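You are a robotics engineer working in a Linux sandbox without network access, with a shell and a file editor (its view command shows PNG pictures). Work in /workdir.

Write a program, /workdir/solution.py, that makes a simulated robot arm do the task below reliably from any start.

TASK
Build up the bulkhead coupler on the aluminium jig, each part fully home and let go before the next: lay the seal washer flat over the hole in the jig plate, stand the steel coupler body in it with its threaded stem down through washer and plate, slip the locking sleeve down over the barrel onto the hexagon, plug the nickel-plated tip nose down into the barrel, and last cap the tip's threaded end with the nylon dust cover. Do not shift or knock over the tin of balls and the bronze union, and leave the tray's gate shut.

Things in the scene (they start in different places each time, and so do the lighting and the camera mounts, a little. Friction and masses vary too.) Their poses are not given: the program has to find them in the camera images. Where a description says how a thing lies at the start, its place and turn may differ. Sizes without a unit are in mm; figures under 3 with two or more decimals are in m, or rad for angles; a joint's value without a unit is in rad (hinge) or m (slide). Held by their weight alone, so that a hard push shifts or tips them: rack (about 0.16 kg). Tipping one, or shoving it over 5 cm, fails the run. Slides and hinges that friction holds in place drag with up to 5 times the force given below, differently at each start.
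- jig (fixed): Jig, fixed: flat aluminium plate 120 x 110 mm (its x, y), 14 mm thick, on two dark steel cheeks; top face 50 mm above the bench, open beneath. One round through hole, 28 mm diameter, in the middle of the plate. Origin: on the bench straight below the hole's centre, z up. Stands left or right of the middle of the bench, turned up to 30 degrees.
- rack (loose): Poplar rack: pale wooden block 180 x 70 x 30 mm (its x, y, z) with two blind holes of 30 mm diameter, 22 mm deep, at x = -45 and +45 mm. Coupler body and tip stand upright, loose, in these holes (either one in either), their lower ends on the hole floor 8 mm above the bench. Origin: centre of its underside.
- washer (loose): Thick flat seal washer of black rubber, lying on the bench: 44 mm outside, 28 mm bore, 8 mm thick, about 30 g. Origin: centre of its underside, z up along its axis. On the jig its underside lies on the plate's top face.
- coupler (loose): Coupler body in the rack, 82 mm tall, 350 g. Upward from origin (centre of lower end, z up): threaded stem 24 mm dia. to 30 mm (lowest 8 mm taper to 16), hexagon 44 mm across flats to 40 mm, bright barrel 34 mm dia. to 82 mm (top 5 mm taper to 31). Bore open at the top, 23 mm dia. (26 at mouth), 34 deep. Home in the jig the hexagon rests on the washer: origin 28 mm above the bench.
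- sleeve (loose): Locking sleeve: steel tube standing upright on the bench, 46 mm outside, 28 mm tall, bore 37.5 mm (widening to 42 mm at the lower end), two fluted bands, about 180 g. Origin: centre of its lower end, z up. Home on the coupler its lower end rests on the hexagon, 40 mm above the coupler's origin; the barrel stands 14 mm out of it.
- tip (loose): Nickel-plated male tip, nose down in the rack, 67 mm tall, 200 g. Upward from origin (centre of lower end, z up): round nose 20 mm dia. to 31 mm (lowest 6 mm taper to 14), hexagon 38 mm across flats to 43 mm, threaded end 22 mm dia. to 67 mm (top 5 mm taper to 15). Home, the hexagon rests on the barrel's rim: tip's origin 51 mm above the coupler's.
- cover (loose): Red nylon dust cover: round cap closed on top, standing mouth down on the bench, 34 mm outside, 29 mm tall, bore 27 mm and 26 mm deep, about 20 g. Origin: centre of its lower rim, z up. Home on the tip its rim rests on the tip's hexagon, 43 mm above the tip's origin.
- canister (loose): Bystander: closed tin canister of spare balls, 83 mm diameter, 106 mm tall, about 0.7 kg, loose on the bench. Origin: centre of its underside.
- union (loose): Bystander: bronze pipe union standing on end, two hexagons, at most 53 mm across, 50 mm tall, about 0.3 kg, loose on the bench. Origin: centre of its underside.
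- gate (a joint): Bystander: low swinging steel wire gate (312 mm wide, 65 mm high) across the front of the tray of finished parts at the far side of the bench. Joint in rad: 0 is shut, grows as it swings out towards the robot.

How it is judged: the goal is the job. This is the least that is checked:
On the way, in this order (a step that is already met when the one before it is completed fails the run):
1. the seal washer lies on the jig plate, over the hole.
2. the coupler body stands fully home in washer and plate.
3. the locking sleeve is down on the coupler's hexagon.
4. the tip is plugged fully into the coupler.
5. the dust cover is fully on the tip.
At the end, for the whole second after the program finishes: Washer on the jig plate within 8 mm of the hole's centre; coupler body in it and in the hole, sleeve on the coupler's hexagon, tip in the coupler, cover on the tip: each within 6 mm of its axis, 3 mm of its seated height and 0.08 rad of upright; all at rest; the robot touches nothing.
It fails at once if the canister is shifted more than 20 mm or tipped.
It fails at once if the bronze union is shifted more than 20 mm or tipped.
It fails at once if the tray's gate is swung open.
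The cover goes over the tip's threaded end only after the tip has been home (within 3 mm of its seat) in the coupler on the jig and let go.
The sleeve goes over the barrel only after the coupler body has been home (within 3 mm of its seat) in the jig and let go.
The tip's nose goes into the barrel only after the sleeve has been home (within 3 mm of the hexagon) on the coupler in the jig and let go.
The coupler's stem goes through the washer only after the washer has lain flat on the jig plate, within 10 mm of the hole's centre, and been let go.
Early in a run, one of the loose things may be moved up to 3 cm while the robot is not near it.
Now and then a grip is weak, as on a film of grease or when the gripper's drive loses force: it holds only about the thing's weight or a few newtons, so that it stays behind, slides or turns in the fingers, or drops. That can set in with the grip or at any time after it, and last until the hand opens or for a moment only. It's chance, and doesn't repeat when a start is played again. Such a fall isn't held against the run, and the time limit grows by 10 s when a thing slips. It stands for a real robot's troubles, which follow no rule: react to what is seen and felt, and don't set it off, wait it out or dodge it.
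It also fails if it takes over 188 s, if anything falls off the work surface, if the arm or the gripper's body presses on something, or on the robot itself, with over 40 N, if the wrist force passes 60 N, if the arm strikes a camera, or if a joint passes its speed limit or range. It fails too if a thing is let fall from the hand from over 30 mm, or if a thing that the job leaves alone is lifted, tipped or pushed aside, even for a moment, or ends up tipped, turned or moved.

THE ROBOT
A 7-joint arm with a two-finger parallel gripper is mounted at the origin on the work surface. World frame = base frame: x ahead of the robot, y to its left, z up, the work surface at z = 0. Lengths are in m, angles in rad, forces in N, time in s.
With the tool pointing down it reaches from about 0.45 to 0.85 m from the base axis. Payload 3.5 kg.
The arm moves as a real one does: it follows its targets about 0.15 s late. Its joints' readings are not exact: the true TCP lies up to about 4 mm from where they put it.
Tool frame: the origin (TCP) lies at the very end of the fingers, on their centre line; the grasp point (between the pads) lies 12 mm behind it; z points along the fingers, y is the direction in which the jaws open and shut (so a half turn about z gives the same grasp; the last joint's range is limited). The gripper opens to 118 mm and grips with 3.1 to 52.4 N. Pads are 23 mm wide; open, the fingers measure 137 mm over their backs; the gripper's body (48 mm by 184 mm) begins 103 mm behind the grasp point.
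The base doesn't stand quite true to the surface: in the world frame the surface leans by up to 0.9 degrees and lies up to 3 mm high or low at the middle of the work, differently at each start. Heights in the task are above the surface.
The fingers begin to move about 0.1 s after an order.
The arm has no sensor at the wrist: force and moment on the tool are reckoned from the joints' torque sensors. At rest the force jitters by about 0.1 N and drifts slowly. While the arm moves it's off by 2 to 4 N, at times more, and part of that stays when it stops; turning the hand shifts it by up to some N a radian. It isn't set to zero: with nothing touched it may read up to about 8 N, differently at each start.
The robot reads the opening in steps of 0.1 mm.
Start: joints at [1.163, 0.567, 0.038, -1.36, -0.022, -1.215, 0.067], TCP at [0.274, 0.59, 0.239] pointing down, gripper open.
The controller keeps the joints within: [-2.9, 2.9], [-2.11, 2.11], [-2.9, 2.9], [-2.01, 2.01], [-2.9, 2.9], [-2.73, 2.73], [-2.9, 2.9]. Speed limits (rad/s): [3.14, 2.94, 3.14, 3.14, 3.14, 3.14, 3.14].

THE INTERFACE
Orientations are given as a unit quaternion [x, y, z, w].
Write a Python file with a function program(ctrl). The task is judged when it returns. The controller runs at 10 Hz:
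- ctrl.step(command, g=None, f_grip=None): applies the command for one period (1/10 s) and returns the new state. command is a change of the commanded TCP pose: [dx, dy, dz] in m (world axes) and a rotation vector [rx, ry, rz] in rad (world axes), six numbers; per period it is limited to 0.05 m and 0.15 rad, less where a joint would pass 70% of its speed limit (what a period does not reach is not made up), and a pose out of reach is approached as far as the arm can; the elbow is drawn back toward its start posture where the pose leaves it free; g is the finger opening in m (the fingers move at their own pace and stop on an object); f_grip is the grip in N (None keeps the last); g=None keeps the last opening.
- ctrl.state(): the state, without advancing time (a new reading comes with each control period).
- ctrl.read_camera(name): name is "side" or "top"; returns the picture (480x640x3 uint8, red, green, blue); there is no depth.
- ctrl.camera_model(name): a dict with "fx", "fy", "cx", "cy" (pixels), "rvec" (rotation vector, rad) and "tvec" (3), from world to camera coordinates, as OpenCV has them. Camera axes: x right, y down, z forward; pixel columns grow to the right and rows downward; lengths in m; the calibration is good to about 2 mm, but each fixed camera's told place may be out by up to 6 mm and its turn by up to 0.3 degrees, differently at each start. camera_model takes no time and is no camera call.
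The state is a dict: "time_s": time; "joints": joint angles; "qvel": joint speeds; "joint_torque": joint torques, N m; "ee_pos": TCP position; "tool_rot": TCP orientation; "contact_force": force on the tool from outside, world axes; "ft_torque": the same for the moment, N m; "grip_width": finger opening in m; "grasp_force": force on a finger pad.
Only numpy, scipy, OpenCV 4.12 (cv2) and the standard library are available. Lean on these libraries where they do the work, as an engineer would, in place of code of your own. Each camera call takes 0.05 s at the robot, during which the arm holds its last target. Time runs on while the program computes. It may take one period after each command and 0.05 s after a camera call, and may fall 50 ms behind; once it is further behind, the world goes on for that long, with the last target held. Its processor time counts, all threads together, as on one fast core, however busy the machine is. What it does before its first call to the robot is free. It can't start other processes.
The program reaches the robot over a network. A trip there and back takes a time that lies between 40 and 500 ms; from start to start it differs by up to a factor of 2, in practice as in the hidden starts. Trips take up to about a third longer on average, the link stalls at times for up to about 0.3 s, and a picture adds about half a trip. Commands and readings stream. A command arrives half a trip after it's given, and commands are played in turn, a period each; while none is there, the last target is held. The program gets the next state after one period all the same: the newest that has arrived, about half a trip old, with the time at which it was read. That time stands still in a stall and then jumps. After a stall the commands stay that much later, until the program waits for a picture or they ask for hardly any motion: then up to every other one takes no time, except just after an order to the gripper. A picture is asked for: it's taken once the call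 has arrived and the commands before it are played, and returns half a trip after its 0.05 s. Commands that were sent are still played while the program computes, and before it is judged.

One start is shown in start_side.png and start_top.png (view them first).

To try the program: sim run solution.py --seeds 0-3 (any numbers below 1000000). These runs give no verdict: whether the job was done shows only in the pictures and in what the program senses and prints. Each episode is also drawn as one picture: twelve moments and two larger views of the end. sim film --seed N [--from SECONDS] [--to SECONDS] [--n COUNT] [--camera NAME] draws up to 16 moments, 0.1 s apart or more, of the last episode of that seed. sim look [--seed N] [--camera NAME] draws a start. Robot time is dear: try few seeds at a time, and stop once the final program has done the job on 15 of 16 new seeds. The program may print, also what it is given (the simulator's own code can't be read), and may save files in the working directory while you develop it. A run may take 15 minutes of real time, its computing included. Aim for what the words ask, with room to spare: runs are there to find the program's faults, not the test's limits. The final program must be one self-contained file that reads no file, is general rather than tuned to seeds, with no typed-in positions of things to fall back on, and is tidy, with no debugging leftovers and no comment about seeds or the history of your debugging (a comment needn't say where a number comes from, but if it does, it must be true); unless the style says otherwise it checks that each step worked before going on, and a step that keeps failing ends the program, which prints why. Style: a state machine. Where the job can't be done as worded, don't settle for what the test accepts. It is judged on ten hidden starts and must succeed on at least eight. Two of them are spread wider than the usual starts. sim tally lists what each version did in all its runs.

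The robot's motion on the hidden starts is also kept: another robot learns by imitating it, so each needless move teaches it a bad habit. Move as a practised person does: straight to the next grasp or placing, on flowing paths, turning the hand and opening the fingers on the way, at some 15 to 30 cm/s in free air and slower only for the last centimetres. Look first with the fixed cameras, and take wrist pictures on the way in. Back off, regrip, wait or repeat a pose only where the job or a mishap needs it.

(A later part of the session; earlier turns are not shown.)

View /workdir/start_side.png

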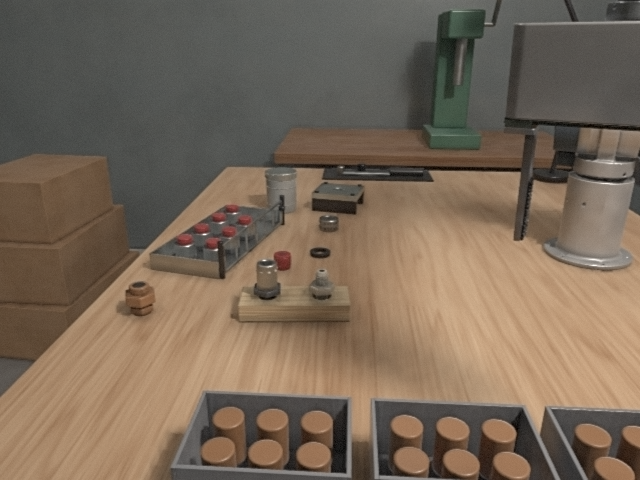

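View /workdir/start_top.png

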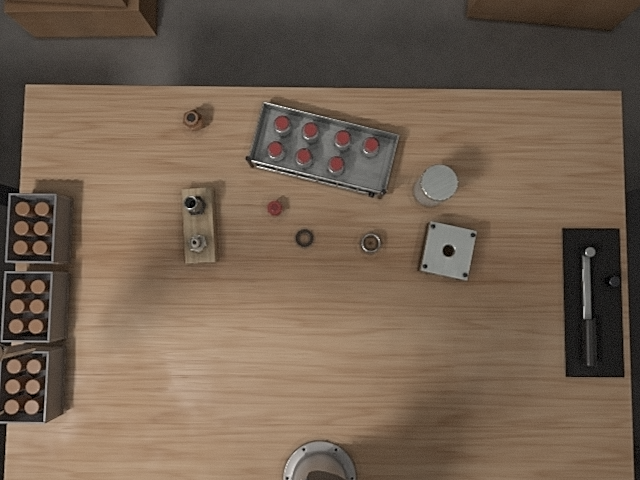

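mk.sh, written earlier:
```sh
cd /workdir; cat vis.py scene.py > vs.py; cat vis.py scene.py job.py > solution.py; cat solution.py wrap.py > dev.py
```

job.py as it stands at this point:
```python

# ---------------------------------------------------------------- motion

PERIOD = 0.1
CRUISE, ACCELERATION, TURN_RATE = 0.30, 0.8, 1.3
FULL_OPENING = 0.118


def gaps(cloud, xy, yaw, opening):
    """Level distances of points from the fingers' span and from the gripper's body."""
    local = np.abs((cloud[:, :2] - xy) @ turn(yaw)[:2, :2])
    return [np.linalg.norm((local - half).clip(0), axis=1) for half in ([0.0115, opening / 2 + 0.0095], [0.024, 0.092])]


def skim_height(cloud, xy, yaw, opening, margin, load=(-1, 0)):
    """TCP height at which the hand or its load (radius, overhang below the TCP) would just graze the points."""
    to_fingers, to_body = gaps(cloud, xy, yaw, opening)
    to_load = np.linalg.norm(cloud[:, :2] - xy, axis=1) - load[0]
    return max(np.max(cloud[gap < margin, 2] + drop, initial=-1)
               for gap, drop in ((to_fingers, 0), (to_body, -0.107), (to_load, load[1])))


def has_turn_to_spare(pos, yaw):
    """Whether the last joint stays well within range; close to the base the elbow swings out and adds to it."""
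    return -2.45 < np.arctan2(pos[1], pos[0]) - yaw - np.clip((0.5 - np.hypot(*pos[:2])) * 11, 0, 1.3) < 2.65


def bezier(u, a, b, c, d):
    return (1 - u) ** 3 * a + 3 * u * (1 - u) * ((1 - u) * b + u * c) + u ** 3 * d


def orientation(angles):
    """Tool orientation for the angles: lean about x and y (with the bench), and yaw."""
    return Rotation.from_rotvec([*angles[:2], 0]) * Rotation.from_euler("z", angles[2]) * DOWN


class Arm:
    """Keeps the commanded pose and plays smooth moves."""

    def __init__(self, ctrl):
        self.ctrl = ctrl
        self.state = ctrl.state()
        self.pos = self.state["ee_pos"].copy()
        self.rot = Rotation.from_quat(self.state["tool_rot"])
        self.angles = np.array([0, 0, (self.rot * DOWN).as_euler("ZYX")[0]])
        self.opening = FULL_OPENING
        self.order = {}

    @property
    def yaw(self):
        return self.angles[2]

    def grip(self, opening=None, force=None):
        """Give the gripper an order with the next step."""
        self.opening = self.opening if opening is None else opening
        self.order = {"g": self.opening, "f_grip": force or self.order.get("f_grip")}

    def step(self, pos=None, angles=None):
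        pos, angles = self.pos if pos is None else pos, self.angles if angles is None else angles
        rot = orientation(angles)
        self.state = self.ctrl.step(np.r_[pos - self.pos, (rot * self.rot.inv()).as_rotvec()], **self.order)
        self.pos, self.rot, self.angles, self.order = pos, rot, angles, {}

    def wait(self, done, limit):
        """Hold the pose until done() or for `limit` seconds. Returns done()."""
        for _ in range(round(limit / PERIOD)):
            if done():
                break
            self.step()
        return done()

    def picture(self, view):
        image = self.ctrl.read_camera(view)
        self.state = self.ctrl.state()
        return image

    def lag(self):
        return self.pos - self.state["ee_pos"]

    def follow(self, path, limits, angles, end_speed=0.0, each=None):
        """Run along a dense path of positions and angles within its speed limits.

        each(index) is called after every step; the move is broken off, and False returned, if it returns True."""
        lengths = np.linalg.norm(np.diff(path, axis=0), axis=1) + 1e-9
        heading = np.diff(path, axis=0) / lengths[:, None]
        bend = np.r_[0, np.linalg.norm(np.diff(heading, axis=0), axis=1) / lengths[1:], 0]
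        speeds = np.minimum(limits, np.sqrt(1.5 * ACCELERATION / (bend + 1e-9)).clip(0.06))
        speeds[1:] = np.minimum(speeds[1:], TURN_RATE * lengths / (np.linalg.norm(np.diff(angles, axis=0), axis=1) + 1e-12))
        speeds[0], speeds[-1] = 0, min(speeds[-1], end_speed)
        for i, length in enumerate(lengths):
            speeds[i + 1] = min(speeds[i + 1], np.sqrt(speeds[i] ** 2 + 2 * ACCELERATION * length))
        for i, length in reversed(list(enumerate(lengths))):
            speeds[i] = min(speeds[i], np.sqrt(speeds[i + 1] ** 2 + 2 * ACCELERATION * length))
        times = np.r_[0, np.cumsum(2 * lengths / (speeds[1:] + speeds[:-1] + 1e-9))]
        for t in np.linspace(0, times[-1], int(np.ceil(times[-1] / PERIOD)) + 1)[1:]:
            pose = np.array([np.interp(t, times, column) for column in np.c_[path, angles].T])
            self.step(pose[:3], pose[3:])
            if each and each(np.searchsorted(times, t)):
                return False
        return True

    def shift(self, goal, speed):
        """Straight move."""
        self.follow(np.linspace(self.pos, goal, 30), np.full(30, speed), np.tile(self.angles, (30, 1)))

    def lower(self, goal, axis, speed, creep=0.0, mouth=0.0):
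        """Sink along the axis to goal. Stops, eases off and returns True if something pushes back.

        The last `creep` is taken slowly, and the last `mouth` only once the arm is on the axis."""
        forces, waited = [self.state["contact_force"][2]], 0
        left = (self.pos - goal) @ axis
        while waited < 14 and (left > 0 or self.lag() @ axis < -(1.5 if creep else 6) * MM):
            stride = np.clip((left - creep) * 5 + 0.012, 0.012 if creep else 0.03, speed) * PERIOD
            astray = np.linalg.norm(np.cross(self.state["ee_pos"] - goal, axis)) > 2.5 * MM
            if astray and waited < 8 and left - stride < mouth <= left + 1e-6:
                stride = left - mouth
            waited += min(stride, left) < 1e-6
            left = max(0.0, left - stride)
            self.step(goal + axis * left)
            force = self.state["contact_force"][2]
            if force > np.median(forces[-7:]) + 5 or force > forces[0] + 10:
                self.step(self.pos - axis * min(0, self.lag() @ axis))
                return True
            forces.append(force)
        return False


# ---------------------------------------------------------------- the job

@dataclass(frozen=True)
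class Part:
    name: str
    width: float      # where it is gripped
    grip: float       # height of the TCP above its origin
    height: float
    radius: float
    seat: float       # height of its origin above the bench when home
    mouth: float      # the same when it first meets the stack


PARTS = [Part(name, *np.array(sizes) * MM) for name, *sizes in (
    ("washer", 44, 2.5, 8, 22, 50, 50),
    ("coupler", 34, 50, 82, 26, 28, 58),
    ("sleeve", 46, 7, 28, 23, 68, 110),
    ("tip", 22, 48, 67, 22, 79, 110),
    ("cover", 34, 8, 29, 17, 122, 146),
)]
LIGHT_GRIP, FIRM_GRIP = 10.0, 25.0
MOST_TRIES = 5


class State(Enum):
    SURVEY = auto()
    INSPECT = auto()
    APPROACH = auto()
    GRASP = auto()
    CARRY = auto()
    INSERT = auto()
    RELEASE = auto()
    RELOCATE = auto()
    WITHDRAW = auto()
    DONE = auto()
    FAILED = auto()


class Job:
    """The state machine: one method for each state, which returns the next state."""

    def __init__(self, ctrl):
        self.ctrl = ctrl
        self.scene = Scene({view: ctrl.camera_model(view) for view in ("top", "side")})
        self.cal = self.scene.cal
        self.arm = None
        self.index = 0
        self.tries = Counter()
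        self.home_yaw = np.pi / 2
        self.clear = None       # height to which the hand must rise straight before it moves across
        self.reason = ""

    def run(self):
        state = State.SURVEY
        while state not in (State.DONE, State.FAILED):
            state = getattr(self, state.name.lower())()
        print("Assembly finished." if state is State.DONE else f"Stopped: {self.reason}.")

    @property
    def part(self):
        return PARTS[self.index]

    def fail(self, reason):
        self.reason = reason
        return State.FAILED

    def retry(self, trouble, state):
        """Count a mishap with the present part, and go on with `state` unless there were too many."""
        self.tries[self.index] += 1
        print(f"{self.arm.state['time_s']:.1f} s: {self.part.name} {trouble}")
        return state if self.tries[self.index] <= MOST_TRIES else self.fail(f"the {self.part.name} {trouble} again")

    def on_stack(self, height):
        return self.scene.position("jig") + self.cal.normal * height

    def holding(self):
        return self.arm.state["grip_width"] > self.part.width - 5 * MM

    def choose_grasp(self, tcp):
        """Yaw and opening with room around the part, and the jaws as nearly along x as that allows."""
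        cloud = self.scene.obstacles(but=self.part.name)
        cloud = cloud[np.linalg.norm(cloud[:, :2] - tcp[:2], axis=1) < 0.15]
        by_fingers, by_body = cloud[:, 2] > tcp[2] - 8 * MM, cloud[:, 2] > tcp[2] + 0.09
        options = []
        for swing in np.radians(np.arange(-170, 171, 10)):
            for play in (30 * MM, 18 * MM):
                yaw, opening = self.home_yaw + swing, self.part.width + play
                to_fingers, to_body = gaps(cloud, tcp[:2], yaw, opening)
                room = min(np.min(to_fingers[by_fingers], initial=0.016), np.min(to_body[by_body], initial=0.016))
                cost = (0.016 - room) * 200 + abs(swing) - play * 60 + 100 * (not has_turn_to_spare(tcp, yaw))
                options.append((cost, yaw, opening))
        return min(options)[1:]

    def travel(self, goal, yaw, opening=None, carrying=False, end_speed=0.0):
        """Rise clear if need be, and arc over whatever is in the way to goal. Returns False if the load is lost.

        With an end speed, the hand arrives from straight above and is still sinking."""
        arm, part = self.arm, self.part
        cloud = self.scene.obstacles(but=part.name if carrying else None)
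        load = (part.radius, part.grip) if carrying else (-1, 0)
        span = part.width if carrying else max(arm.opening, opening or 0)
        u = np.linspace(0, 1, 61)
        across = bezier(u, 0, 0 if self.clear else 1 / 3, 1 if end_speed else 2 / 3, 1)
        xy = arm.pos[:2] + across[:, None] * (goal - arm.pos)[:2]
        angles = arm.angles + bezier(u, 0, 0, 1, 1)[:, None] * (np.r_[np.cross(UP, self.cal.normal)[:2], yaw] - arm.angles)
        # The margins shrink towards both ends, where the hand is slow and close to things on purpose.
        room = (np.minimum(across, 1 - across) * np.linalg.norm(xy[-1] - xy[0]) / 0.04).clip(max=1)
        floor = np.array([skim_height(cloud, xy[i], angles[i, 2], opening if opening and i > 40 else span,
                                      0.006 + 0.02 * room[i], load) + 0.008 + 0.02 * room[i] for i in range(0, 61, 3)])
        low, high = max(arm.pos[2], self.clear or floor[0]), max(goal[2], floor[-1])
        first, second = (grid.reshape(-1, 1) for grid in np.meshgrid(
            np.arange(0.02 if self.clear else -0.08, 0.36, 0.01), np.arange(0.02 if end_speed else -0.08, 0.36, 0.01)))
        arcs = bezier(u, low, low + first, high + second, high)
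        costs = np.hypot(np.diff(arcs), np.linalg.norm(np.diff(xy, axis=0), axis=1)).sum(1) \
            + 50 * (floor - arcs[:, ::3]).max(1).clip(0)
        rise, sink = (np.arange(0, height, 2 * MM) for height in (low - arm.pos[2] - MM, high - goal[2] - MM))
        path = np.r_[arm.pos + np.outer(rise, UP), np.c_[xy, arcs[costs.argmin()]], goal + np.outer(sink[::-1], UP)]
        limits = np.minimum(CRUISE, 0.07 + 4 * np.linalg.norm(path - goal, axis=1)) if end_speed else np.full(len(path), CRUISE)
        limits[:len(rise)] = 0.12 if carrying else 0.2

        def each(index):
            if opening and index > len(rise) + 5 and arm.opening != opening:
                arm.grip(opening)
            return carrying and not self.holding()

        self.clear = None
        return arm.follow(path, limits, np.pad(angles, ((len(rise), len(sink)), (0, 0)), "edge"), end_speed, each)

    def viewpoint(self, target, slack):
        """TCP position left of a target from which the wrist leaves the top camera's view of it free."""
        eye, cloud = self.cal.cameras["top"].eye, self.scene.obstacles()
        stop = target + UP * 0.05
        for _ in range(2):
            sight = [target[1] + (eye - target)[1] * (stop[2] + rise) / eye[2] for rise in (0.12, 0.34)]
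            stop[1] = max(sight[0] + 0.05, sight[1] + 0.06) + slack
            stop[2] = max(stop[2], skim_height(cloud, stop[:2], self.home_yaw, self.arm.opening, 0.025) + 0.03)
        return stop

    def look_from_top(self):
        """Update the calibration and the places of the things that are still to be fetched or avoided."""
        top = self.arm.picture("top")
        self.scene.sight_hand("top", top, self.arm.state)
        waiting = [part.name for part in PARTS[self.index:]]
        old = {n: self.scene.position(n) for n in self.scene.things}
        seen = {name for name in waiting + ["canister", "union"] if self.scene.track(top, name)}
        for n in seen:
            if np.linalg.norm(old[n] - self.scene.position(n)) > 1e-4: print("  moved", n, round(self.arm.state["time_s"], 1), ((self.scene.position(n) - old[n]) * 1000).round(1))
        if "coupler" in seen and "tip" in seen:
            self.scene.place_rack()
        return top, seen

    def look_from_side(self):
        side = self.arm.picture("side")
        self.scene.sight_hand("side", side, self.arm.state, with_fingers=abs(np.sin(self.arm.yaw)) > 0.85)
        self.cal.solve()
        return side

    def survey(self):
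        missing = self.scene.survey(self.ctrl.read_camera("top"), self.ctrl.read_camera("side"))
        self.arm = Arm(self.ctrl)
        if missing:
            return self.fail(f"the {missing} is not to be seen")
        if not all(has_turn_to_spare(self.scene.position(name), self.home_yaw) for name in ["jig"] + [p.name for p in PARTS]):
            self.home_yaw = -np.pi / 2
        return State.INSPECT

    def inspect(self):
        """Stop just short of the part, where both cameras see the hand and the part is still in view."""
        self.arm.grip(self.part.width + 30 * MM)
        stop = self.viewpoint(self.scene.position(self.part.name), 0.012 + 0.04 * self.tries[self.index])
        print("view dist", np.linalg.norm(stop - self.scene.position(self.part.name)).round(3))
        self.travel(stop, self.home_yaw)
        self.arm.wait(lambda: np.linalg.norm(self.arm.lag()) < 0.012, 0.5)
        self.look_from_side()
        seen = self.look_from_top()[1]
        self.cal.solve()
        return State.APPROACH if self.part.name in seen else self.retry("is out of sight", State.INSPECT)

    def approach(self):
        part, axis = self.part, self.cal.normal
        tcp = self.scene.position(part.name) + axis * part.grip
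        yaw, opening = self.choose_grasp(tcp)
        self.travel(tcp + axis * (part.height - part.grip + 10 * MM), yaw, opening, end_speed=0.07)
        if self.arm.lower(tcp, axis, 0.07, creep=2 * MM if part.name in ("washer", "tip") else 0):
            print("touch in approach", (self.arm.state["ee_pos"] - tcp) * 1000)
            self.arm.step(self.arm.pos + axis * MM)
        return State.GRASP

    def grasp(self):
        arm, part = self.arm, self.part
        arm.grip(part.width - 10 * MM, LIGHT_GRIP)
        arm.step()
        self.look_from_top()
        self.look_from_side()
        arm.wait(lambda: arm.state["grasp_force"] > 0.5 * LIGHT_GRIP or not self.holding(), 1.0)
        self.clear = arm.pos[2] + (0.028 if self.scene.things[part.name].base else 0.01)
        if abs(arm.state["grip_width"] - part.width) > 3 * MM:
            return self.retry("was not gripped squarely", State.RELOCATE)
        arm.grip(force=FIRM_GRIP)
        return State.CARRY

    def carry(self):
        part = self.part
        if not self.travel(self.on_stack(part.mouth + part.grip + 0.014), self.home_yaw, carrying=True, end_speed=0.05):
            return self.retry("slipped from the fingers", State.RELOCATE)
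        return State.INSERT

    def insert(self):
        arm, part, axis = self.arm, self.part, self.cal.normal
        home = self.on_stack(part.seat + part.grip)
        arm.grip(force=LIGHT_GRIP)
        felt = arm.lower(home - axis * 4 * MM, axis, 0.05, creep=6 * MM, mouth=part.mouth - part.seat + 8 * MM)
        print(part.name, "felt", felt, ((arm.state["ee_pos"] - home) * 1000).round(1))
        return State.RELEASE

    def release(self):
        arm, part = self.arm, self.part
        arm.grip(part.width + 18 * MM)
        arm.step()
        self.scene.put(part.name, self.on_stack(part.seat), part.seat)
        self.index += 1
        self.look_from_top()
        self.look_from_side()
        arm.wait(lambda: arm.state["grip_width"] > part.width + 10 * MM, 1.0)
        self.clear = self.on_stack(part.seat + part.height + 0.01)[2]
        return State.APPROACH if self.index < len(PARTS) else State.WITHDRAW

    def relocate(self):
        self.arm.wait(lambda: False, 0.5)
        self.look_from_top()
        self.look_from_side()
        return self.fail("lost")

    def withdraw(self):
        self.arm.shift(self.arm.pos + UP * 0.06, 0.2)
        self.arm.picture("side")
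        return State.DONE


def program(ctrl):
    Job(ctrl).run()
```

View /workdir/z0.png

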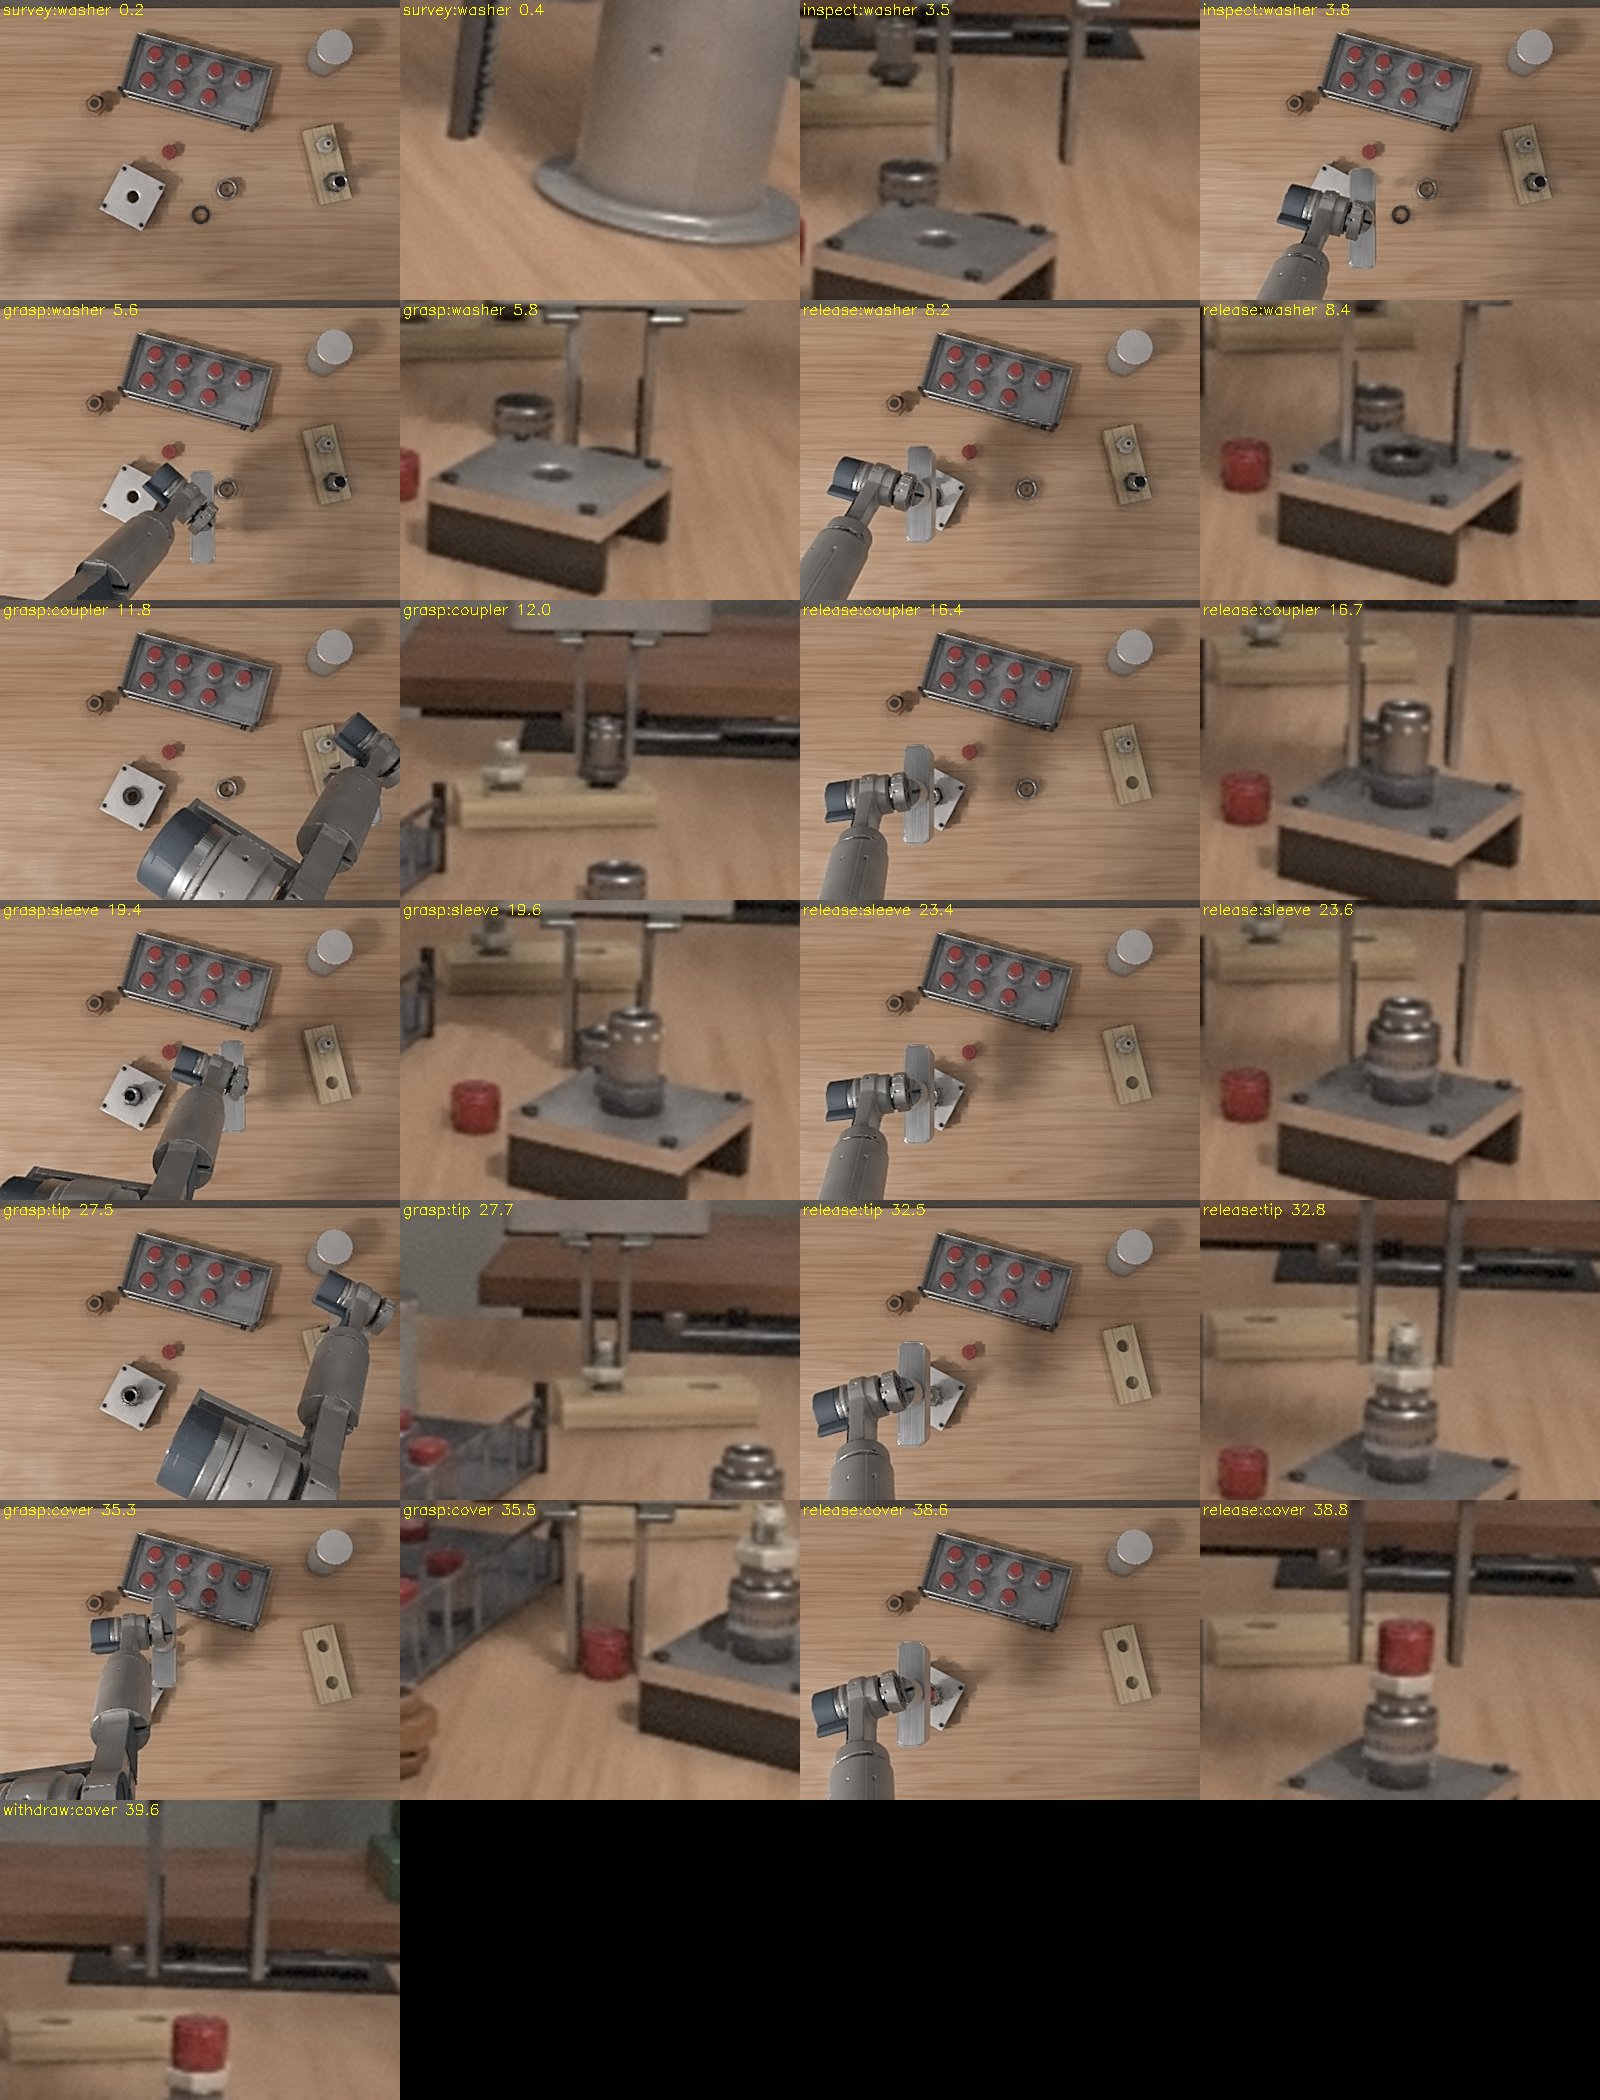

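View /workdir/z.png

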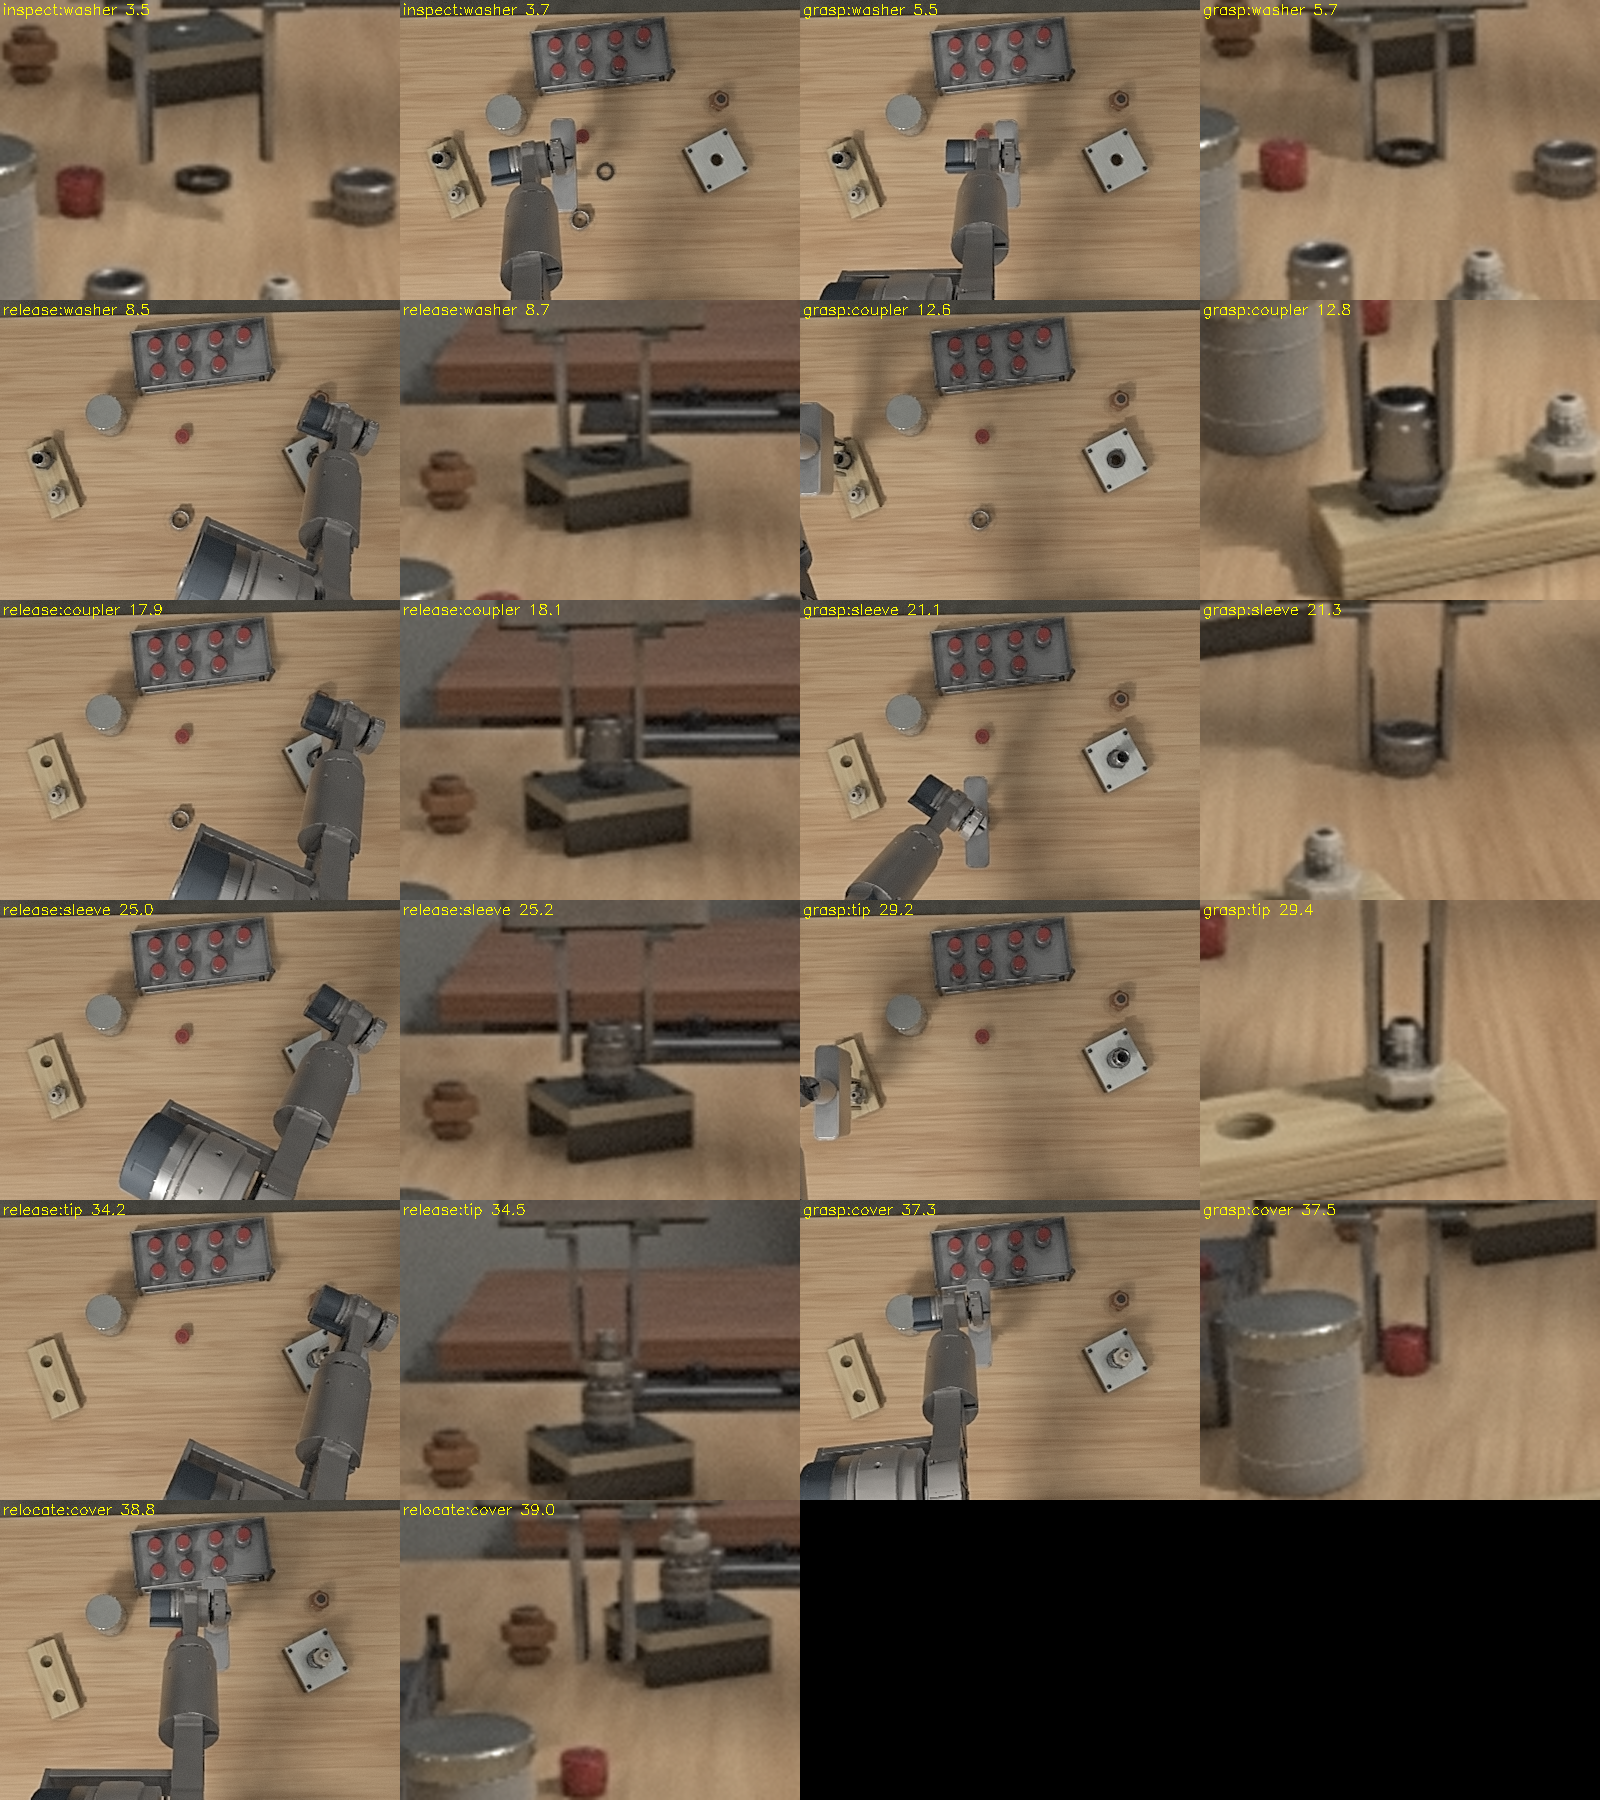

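```bash
cd /workdir; python3 - <<'E'
s=open('job.py').read()
s=s.replace('''            astray = np.linalg.norm(np.cross(self.state["ee_pos"] - goal, axis)) > 2.5 * MM
''','''            if mouth and left > mouth - 12 * MM:
                stride = min(stride, 0.03 * PERIOD)
            astray = np.linalg.norm(np.cross(self.state["ee_pos"] - goal, axis)) > 3.5 * MM
''')
s=s.replace('''        arm.grip(force=FIRM_GRIP)
''','''        offset = arm.state["ee_pos"] - self.scene.position(part.name)
        self.held = arm.rot.inv().apply(offset) * [1, 0, 1]
        print("  held", (self.held * 1000).round(1), "jaw off", round(arm.rot.inv().apply(offset)[1] * 1000, 1), "yaw", round(np.degrees(arm.yaw)), arm.state["grip_width"])
        arm.grip(force=FIRM_GRIP)
''')
s=s.replace('''        if not self.travel(self.on_stack(part.mouth + part.grip + 0.014), self.home_yaw''','''        if not self.travel(self.tcp_for(part.mouth + 0.012), self.home_yaw''')
s=s.replace("home = self.on_stack(part.seat + part.grip)","home = self.tcp_for(part.seat)")
s=s.replace('''    def holding(self):''','''    def tcp_for(self, height):
        """Where the TCP must be for the held part's origin to be on the stack's axis at this height."""
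        return self.on_stack(height) + orientation([*np.cross(UP, self.cal.normal)[:2], self.home_yaw]).apply(self.held)

    def holding(self):''')
s=s.replace('''        self.arm.wait(lambda: False, 0.5)
        self.look_from_top()
        self.look_from_side()
        return self.fail("lost")
''','''        arm, part = self.arm, self.part
        arm.grip(part.width + 30 * MM)
        self.clear = arm.pos[2] + 0.01
        spot = arm.state["ee_pos"] * [1, 1, 0]
        self.travel(self.viewpoint(spot, 0.12) + UP * 0.08, self.home_yaw)
        arm.wait(lambda: np.linalg.norm(arm.lag()) < 0.012, 0.5)
        self.look_from_side()
        top, seen = self.look_from_top()
        if part.name in seen or self.scene.track(top, part.name, 0.15):
            return State.APPROACH
        return self.fail("lost")
''')
s=s.replace("            return carrying and not self.holding()","            if carrying and arm.state['grasp_force'] < 5: print('   weak', round(arm.state['time_s'], 1), round(arm.state['grasp_force'], 2), arm.state['grip_width'], arm.state['ee_pos'].round(3))\n            return carrying and not self.holding()")
s=s.replace("        self.reason = \"\"\n","        self.held = None        # the TCP relative to the held part's origin, in the tool's axes\n        self.reason = \"\"\n")
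s=s.replace('''        waiting = [part.name for part in PARTS[self.index:]]
''','''        waiting = [part.name for part in PARTS[self.index + gripping:]]
''').replace("def look_from_top(self):","def look_from_top(self, gripping=False):").replace('''        arm.step()
        self.look_from_top()
        self.look_from_side()
        arm.wait(lambda: arm.state["grasp_force"]''','''        arm.step()
        self.look_from_top(gripping=True)
        self.look_from_side()
        arm.wait(lambda: arm.state["grasp_force"]''').replace("> 1e-4: print(\"  moved\"","> 1e-4 and n != 'union': print(\"  moved\"")
open('job.py','w').write(s)
E
sh mk.sh; sim run dev.py --seeds 2-9
```

```text
seed 2: ran (45.4 s, 0.43 s of it while the program computed)
  peaks (forces smoothed over 0.04 s; joint_speed as a share of its limit): {'wrist_N': 31.95, 'joint_speed': 0.37}
  printed:
    log 86384
    view dist 0.109
      moved sleeve 4.2 [ 9.7 27.8  0.4]
      moved canister 4.2 [ 3.4 -0.9  0. ]
      moved tip 6.1 [3.  0.9 0. ]
      moved canister 6.1 [-4.   0.6 -0. ]
      held [ 0.   0.  -2.6] jaw off 0.0 yaw 90 0.04278
    washer felt True [ 0.3  0.1 -1.5]
      moved canister 13.8 [ 4.  -0.9  0. ]
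      held [  0.5   0.  -48.2] jaw off 0.2 yaw 90 0.033695
    coupler felt True [ 0.4  0.3 -1.1]
      moved canister 19.0 [-3.6  1.1 -0. ]
      held [-0.8  0.  -7.1] jaw off 0.8 yaw 90 0.045425
    sleeve felt True [0.4 0.2 0.1]
      moved canister 26.7 [ 3.7 -0.9  0. ]
      moved canister 30.6 [-3.7  0.8 -0. ]
      held [  0.3  -0.  -47.2] jaw off -0.2 yaw 90 0.02139
    tip felt True [ 0.4 -0.  -0.2]
      moved canister 39.0 [ 4.1 -0.3  0. ]
      held [ 0.9  0.  -8.5] jaw off 0.3 yaw 90 0.033465
    cover felt True [ 0.7  0.4 -0.2]
      moved canister 42.9 [-4.2  0.3 -0. ]
    Assembly finished.
seed 3: stopped at 8.12 s: the force at the wrist passed 60 N (8.12 s, 0.42 s of it while the program computed)
  peaks (forces smoothed over 0.04 s; joint_speed as a share of its limit): {'wrist_N': 60.35, 'joint_speed': 0.3}
  printed:
    log 79726
    view dist 0.156
      moved coupler 3.5 [-0.5 -1.4 -0. ]
      moved canister 5.4 [-4.7  2.4 -0.1]
      held [-0.4  0.  -3.2] jaw off 1.2 yaw 90 0.043355000000000005
    washer felt True [ 0.9 -0.2 -1. ]
seed 4: ran (42.11 s, 0.46 s of it while the program computed)
  peaks (forces smoothed over 0.04 s; joint_speed as a share of its limit): {'wrist_N': 23.41, 'joint_speed': 0.44}
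  printed:
    log 09411
    view dist 0.073
      held [ 0.4  0.  -4.6] jaw off 0.3 yaw 120 0.042665
    washer felt True [ 1.3  0.9 -1.1]
      held [  0.6   0.  -47.1] jaw off 0.7 yaw 90 0.03358
    coupler felt True [0.1 1.8 0.4]
      held [ 0.5  0.  -8. ] jaw off 0.7 yaw 90 0.04577
    sleeve felt True [ 0.2  0.5 -0.1]
      held [  0.6   0.  -47.8] jaw off 0.0 yaw 90 0.02139
    tip felt True [0.1 1.1 2.6]
      held [ 0.3  0.  -9.1] jaw off 0.3 yaw 90 0.033695
       weak 35.8 3.39 0.033925000000000004 [ 0.49  -0.09   0.014]
       weak 35.9 2.88 0.033925000000000004 [ 0.49  -0.09   0.014]
       weak 36.0 2.86 0.033925000000000004 [ 0.489 -0.09   0.014]
       weak 36.1 2.87 0.03358 [ 0.487 -0.089  0.018]
       weak 36.2 2.88 0.03358 [ 0.486 -0.08   0.03 ]
       weak 36.3 2.88 0.03358 [ 0.485 -0.067  0.043]
       weak 36.4 2.88 0.03358 [ 0.485 -0.046  0.058]
       weak 36.5 2.88 0.03358 [ 0.484 -0.022  0.074]
       weak 36.6 2.88 0.03358 [0.483 0.001 0.089]
       weak 36.7 2.88 0.03358 [0.482 0.028 0.105]
       weak 36.8 2.88 0.03358 [0.481 0.051 0.118]
       weak 36.9 2.88 0.03358 [0.48  0.079 0.134]
       weak 37.0 2.88 0.03358 [0.479 0.101 0.146]
       weak 37.1 2.88 0.03358 [0.478 0.122 0.157]
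       weak 37.2 2.88 0.03358 [0.477 0.149 0.17 ]
       weak 37.3 2.88 0.03358 [0.476 0.168 0.176]
       weak 37.3 2.88 0.03358 [0.476 0.168 0.176]
       weak 37.5 2.88 0.03358 [0.475 0.22  0.19 ]
    cover felt True [ 0.8 -0.1 -0.9]
    Assembly finished.
seed 5: ran (46.63 s, 0.45 s of it while the program computed)
  peaks (forces smoothed over 0.04 s; joint_speed as a share of its limit): {'wrist_N': 57.69, 'joint_speed': 0.3}
  printed:
    log 85548
    view dist 0.093
      moved canister 4.4 [-1.2 -1.2 -0. ]
      moved sleeve 4.4 [ 18.3 -13.7  -0.2]
    touch in approach [1.04134722 0.39299887 1.45819649]
      held [-0.6 -0.  -3.6] jaw off -2.3 yaw -130 0.043585
    washer felt True [ 0.4  0.3 -0.4]
      moved canister 10.0 [1.1 1.4 0. ]
      held [ -0.7  -0.  -49.6] jaw off -1.4 yaw -90 0.033235
    coupler felt True [ 0.5 -0.9 -0.6]
      moved tip 20.0 [-1.6 -0.4  0. ]
      held [-0.3 -0.  -7.4] jaw off -0.6 yaw -90 0.045655
    sleeve felt True [ 0.6 -0.7 -0.4]
      moved canister 26.9 [-1.6 -1.9 -0. ]
      moved canister 30.8 [ 2.3  1.5 -0. ]
      held [ -0.8   0.  -47.6] jaw off 0.2 yaw -90 0.021505
    tip felt True [ 0.7 -0.4 -2.3]
      moved canister 36.0 [-2.6 -1.5  0. ]
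      moved canister 39.7 [ 2.   1.6 -0. ]
      held [-0.5 -0.  -7.2] jaw off -0.1 yaw -110 0.033465
    cover felt True [ 0.3  0.1 -2.9]
    Assembly finished.
seed 6: ran (43.13 s, 0.42 s of it while the program computed)
  peaks (forces smoothed over 0.04 s; joint_speed as a share of its limit): {'wrist_N': 20.46, 'joint_speed': 0.38}
  printed:
    log 47880
    view dist 0.064
      moved sleeve 3.7 [ 1.  -1.6 -0. ]
      moved sleeve 5.4 [-0.8  1.7  0. ]
      held [-0.7 -0.  -3.4] jaw off -0.7 yaw 90 0.043125000000000004
    washer felt True [ 2.3  1.2 -0.1]
      moved sleeve 8.3 [ 0.8 -1.7 -0. ]
      moved sleeve 12.1 [-1.   1.4  0. ]
      held [  0.4   0.  -50. ] jaw off 0.1 yaw 90 0.033695
    coupler felt True [0.5 0.9 0.6]
      moved tip 17.1 [-2.   1.3  0. ]
      moved sleeve 17.1 [ 1.  -1.3 -0. ]
      held [ 0.7 -0.  -7.9] jaw off -0.7 yaw 140 0.04531
    sleeve felt True [0.6 0.3 0.1]
      moved canister 24.5 [ 2.   2.5 -0. ]
      moved canister 28.3 [-1.7 -2.1  0. ]
      held [  0.5   0.  -48.1] jaw off 0.3 yaw 90 0.021505
    tip felt True [0.5 0.2 0.7]
      held [-0.3  0.  -9.1] jaw off 0.1 yaw 90 0.033695
    cover felt True [0.7 0.3 0.4]
    Assembly finished.
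seed 7: ran (42.43 s, 0.37 s of it while the program computed)
  peaks (forces smoothed over 0.04 s; joint_speed as a share of its limit): {'wrist_N': 44.07, 'joint_speed': 0.32}
  printed:
    log 24542
    view dist 0.115
    touch in approach [0.40539163 0.35365813 0.10939977]
      held [ 0.4 -0.  -2.3] jaw off -5.1 yaw -90 0.042895
    washer felt True [ 0.1  0.  -1.5]
      moved cover 9.2 [23.6  7.9  0.1]
      held [ -0.3  -0.  -50.6] jaw off -0.7 yaw -90 0.033120000000000004
    coupler felt True [ 0.2 -0.3 -0.3]
      moved tip 17.8 [-2.3 -0.8 -0. ]
      moved tip 21.1 [ 3.5 -1.9 -0. ]
      held [-0.2  0.  -5. ] jaw off 0.5 yaw -90 0.044965
    sleeve felt True [-0.1 -0.9 -3.6]
      moved tip 25.7 [-3.6  1.8  0. ]
      held [  0.3   0.  -45.9] jaw off 0.6 yaw -90 0.021505
    tip felt True [ 0.5 -0.  -1.2]
      held [-0.2 -0.  -8.4] jaw off -0.5 yaw -90 0.033235
    cover felt True [ 0.4 -0.1 -1. ]
    Assembly finished.
seed 8: ran (44.95 s, 0.38 s of it while the program computed)
  peaks (forces smoothed over 0.04 s; joint_speed as a share of its limit): {'wrist_N': 20.81, 'joint_speed': 0.3}
  printed:
    log 84768
    view dist 0.08
      moved washer 4.2 [16.8  5.3 -0.1]
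      moved canister 4.2 [ 1.6 -0.9 -0. ]
      moved coupler 6.1 [-1.5  0.4  0. ]
      held [ 0.2  0.  -3.5] jaw off 0.1 yaw 90 0.042435
    washer felt False [ 0.3  0.2 -3. ]
      moved coupler 9.3 [ 1.7 -0.2 -0. ]
      held [  0.7   0.  -51.9] jaw off 0.7 yaw 90 0.033465
    coupler felt True [ 0.5  0.2 -0.8]
      held [ 0.2  0.  -8. ] jaw off 0.3 yaw 90 0.045655
    sleeve felt True [ 0.4  0.3 -0.7]
      moved canister 29.7 [-1.2  1.   0. ]
      held [  0.1  -0.  -48.4] jaw off -0.2 yaw 90 0.02139
    tip felt True [ 0.4  0.8 -1. ]
      held [ 0.2  0.  -8.6] jaw off 0.4 yaw 90 0.033695
    cover felt True [ 0.5  0.2 -0.1]
    Assembly finished.
seed 9: ran (41.18 s, 0.4 s of it while the program computed)
  peaks (forces smoothed over 0.04 s; joint_speed as a share of its limit): {'wrist_N': 46.37, 'joint_speed': 0.28}
  printed:
    log 19712
    view dist 0.093
      moved washer 3.2 [-13.   19.4   0. ]
      moved cover 4.8 [-0.6  2.  -0. ]
      held [-0.1  0.  -3.2] jaw off 0.8 yaw 90 0.043355000000000005
    washer felt True [ 1.9 -0.6  1.4]
      moved canister 8.3 [-2.3 -1.3  0. ]
      moved cover 8.3 [ 0.8 -2.2  0. ]
      moved canister 11.8 [ 1.3  1.3 -0. ]
      held [  1.1  -0.  -50.5] jaw off -1.2 yaw 90 0.03335
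    coupler felt True [ 0.4 -0.1 -1.8]
      moved canister 16.7 [-0.9 -1.2  0. ]
      moved tip 16.7 [-1.6 -0.9  0. ]
      moved canister 19.7 [ 2.   2.6 -0. ]
      moved cover 19.7 [ 0.   1.6 -0. ]
      held [-0.2 -0.  -7.9] jaw off -0.2 yaw 90 0.04485
    sleeve felt True [ 0.4 -0.  -0.5]
      moved canister 24.0 [-2.5 -2.7  0. ]
      moved canister 27.8 [ 3.4  0.3 -0. ]
      held [  0.5   0.  -48.7] jaw off 1.0 yaw 90 0.021505
    tip felt True [ 0.3 -0.3 -1.8]
      moved canister 35.1 [-1.5  2.3 -0. ]
      held [ 0.3  0.  -9.3] jaw off 0.6 yaw 90 0.03358
    cover felt True [ 0.6 -0.3 -0.3]
    Assembly finished.
seed 2 drawn, picture: /workdir/pics/film_26_2.png
seed 3 drawn, picture: /workdir/pics/film_26_3.png
seed 4 drawn, picture: /workdir/pics/film_26_4.png
seed 5 drawn, picture: /workdir/pics/film_26_5.png
seed 6 drawn, picture: /workdir/pics/film_26_6.png
seed 7 drawn, picture: /workdir/pics/film_26_7.png
seed 8 drawn, picture: /workdir/pics/film_26_8.png
seed 9 drawn, picture: /workdir/pics/film_26_9.png
8 run
```

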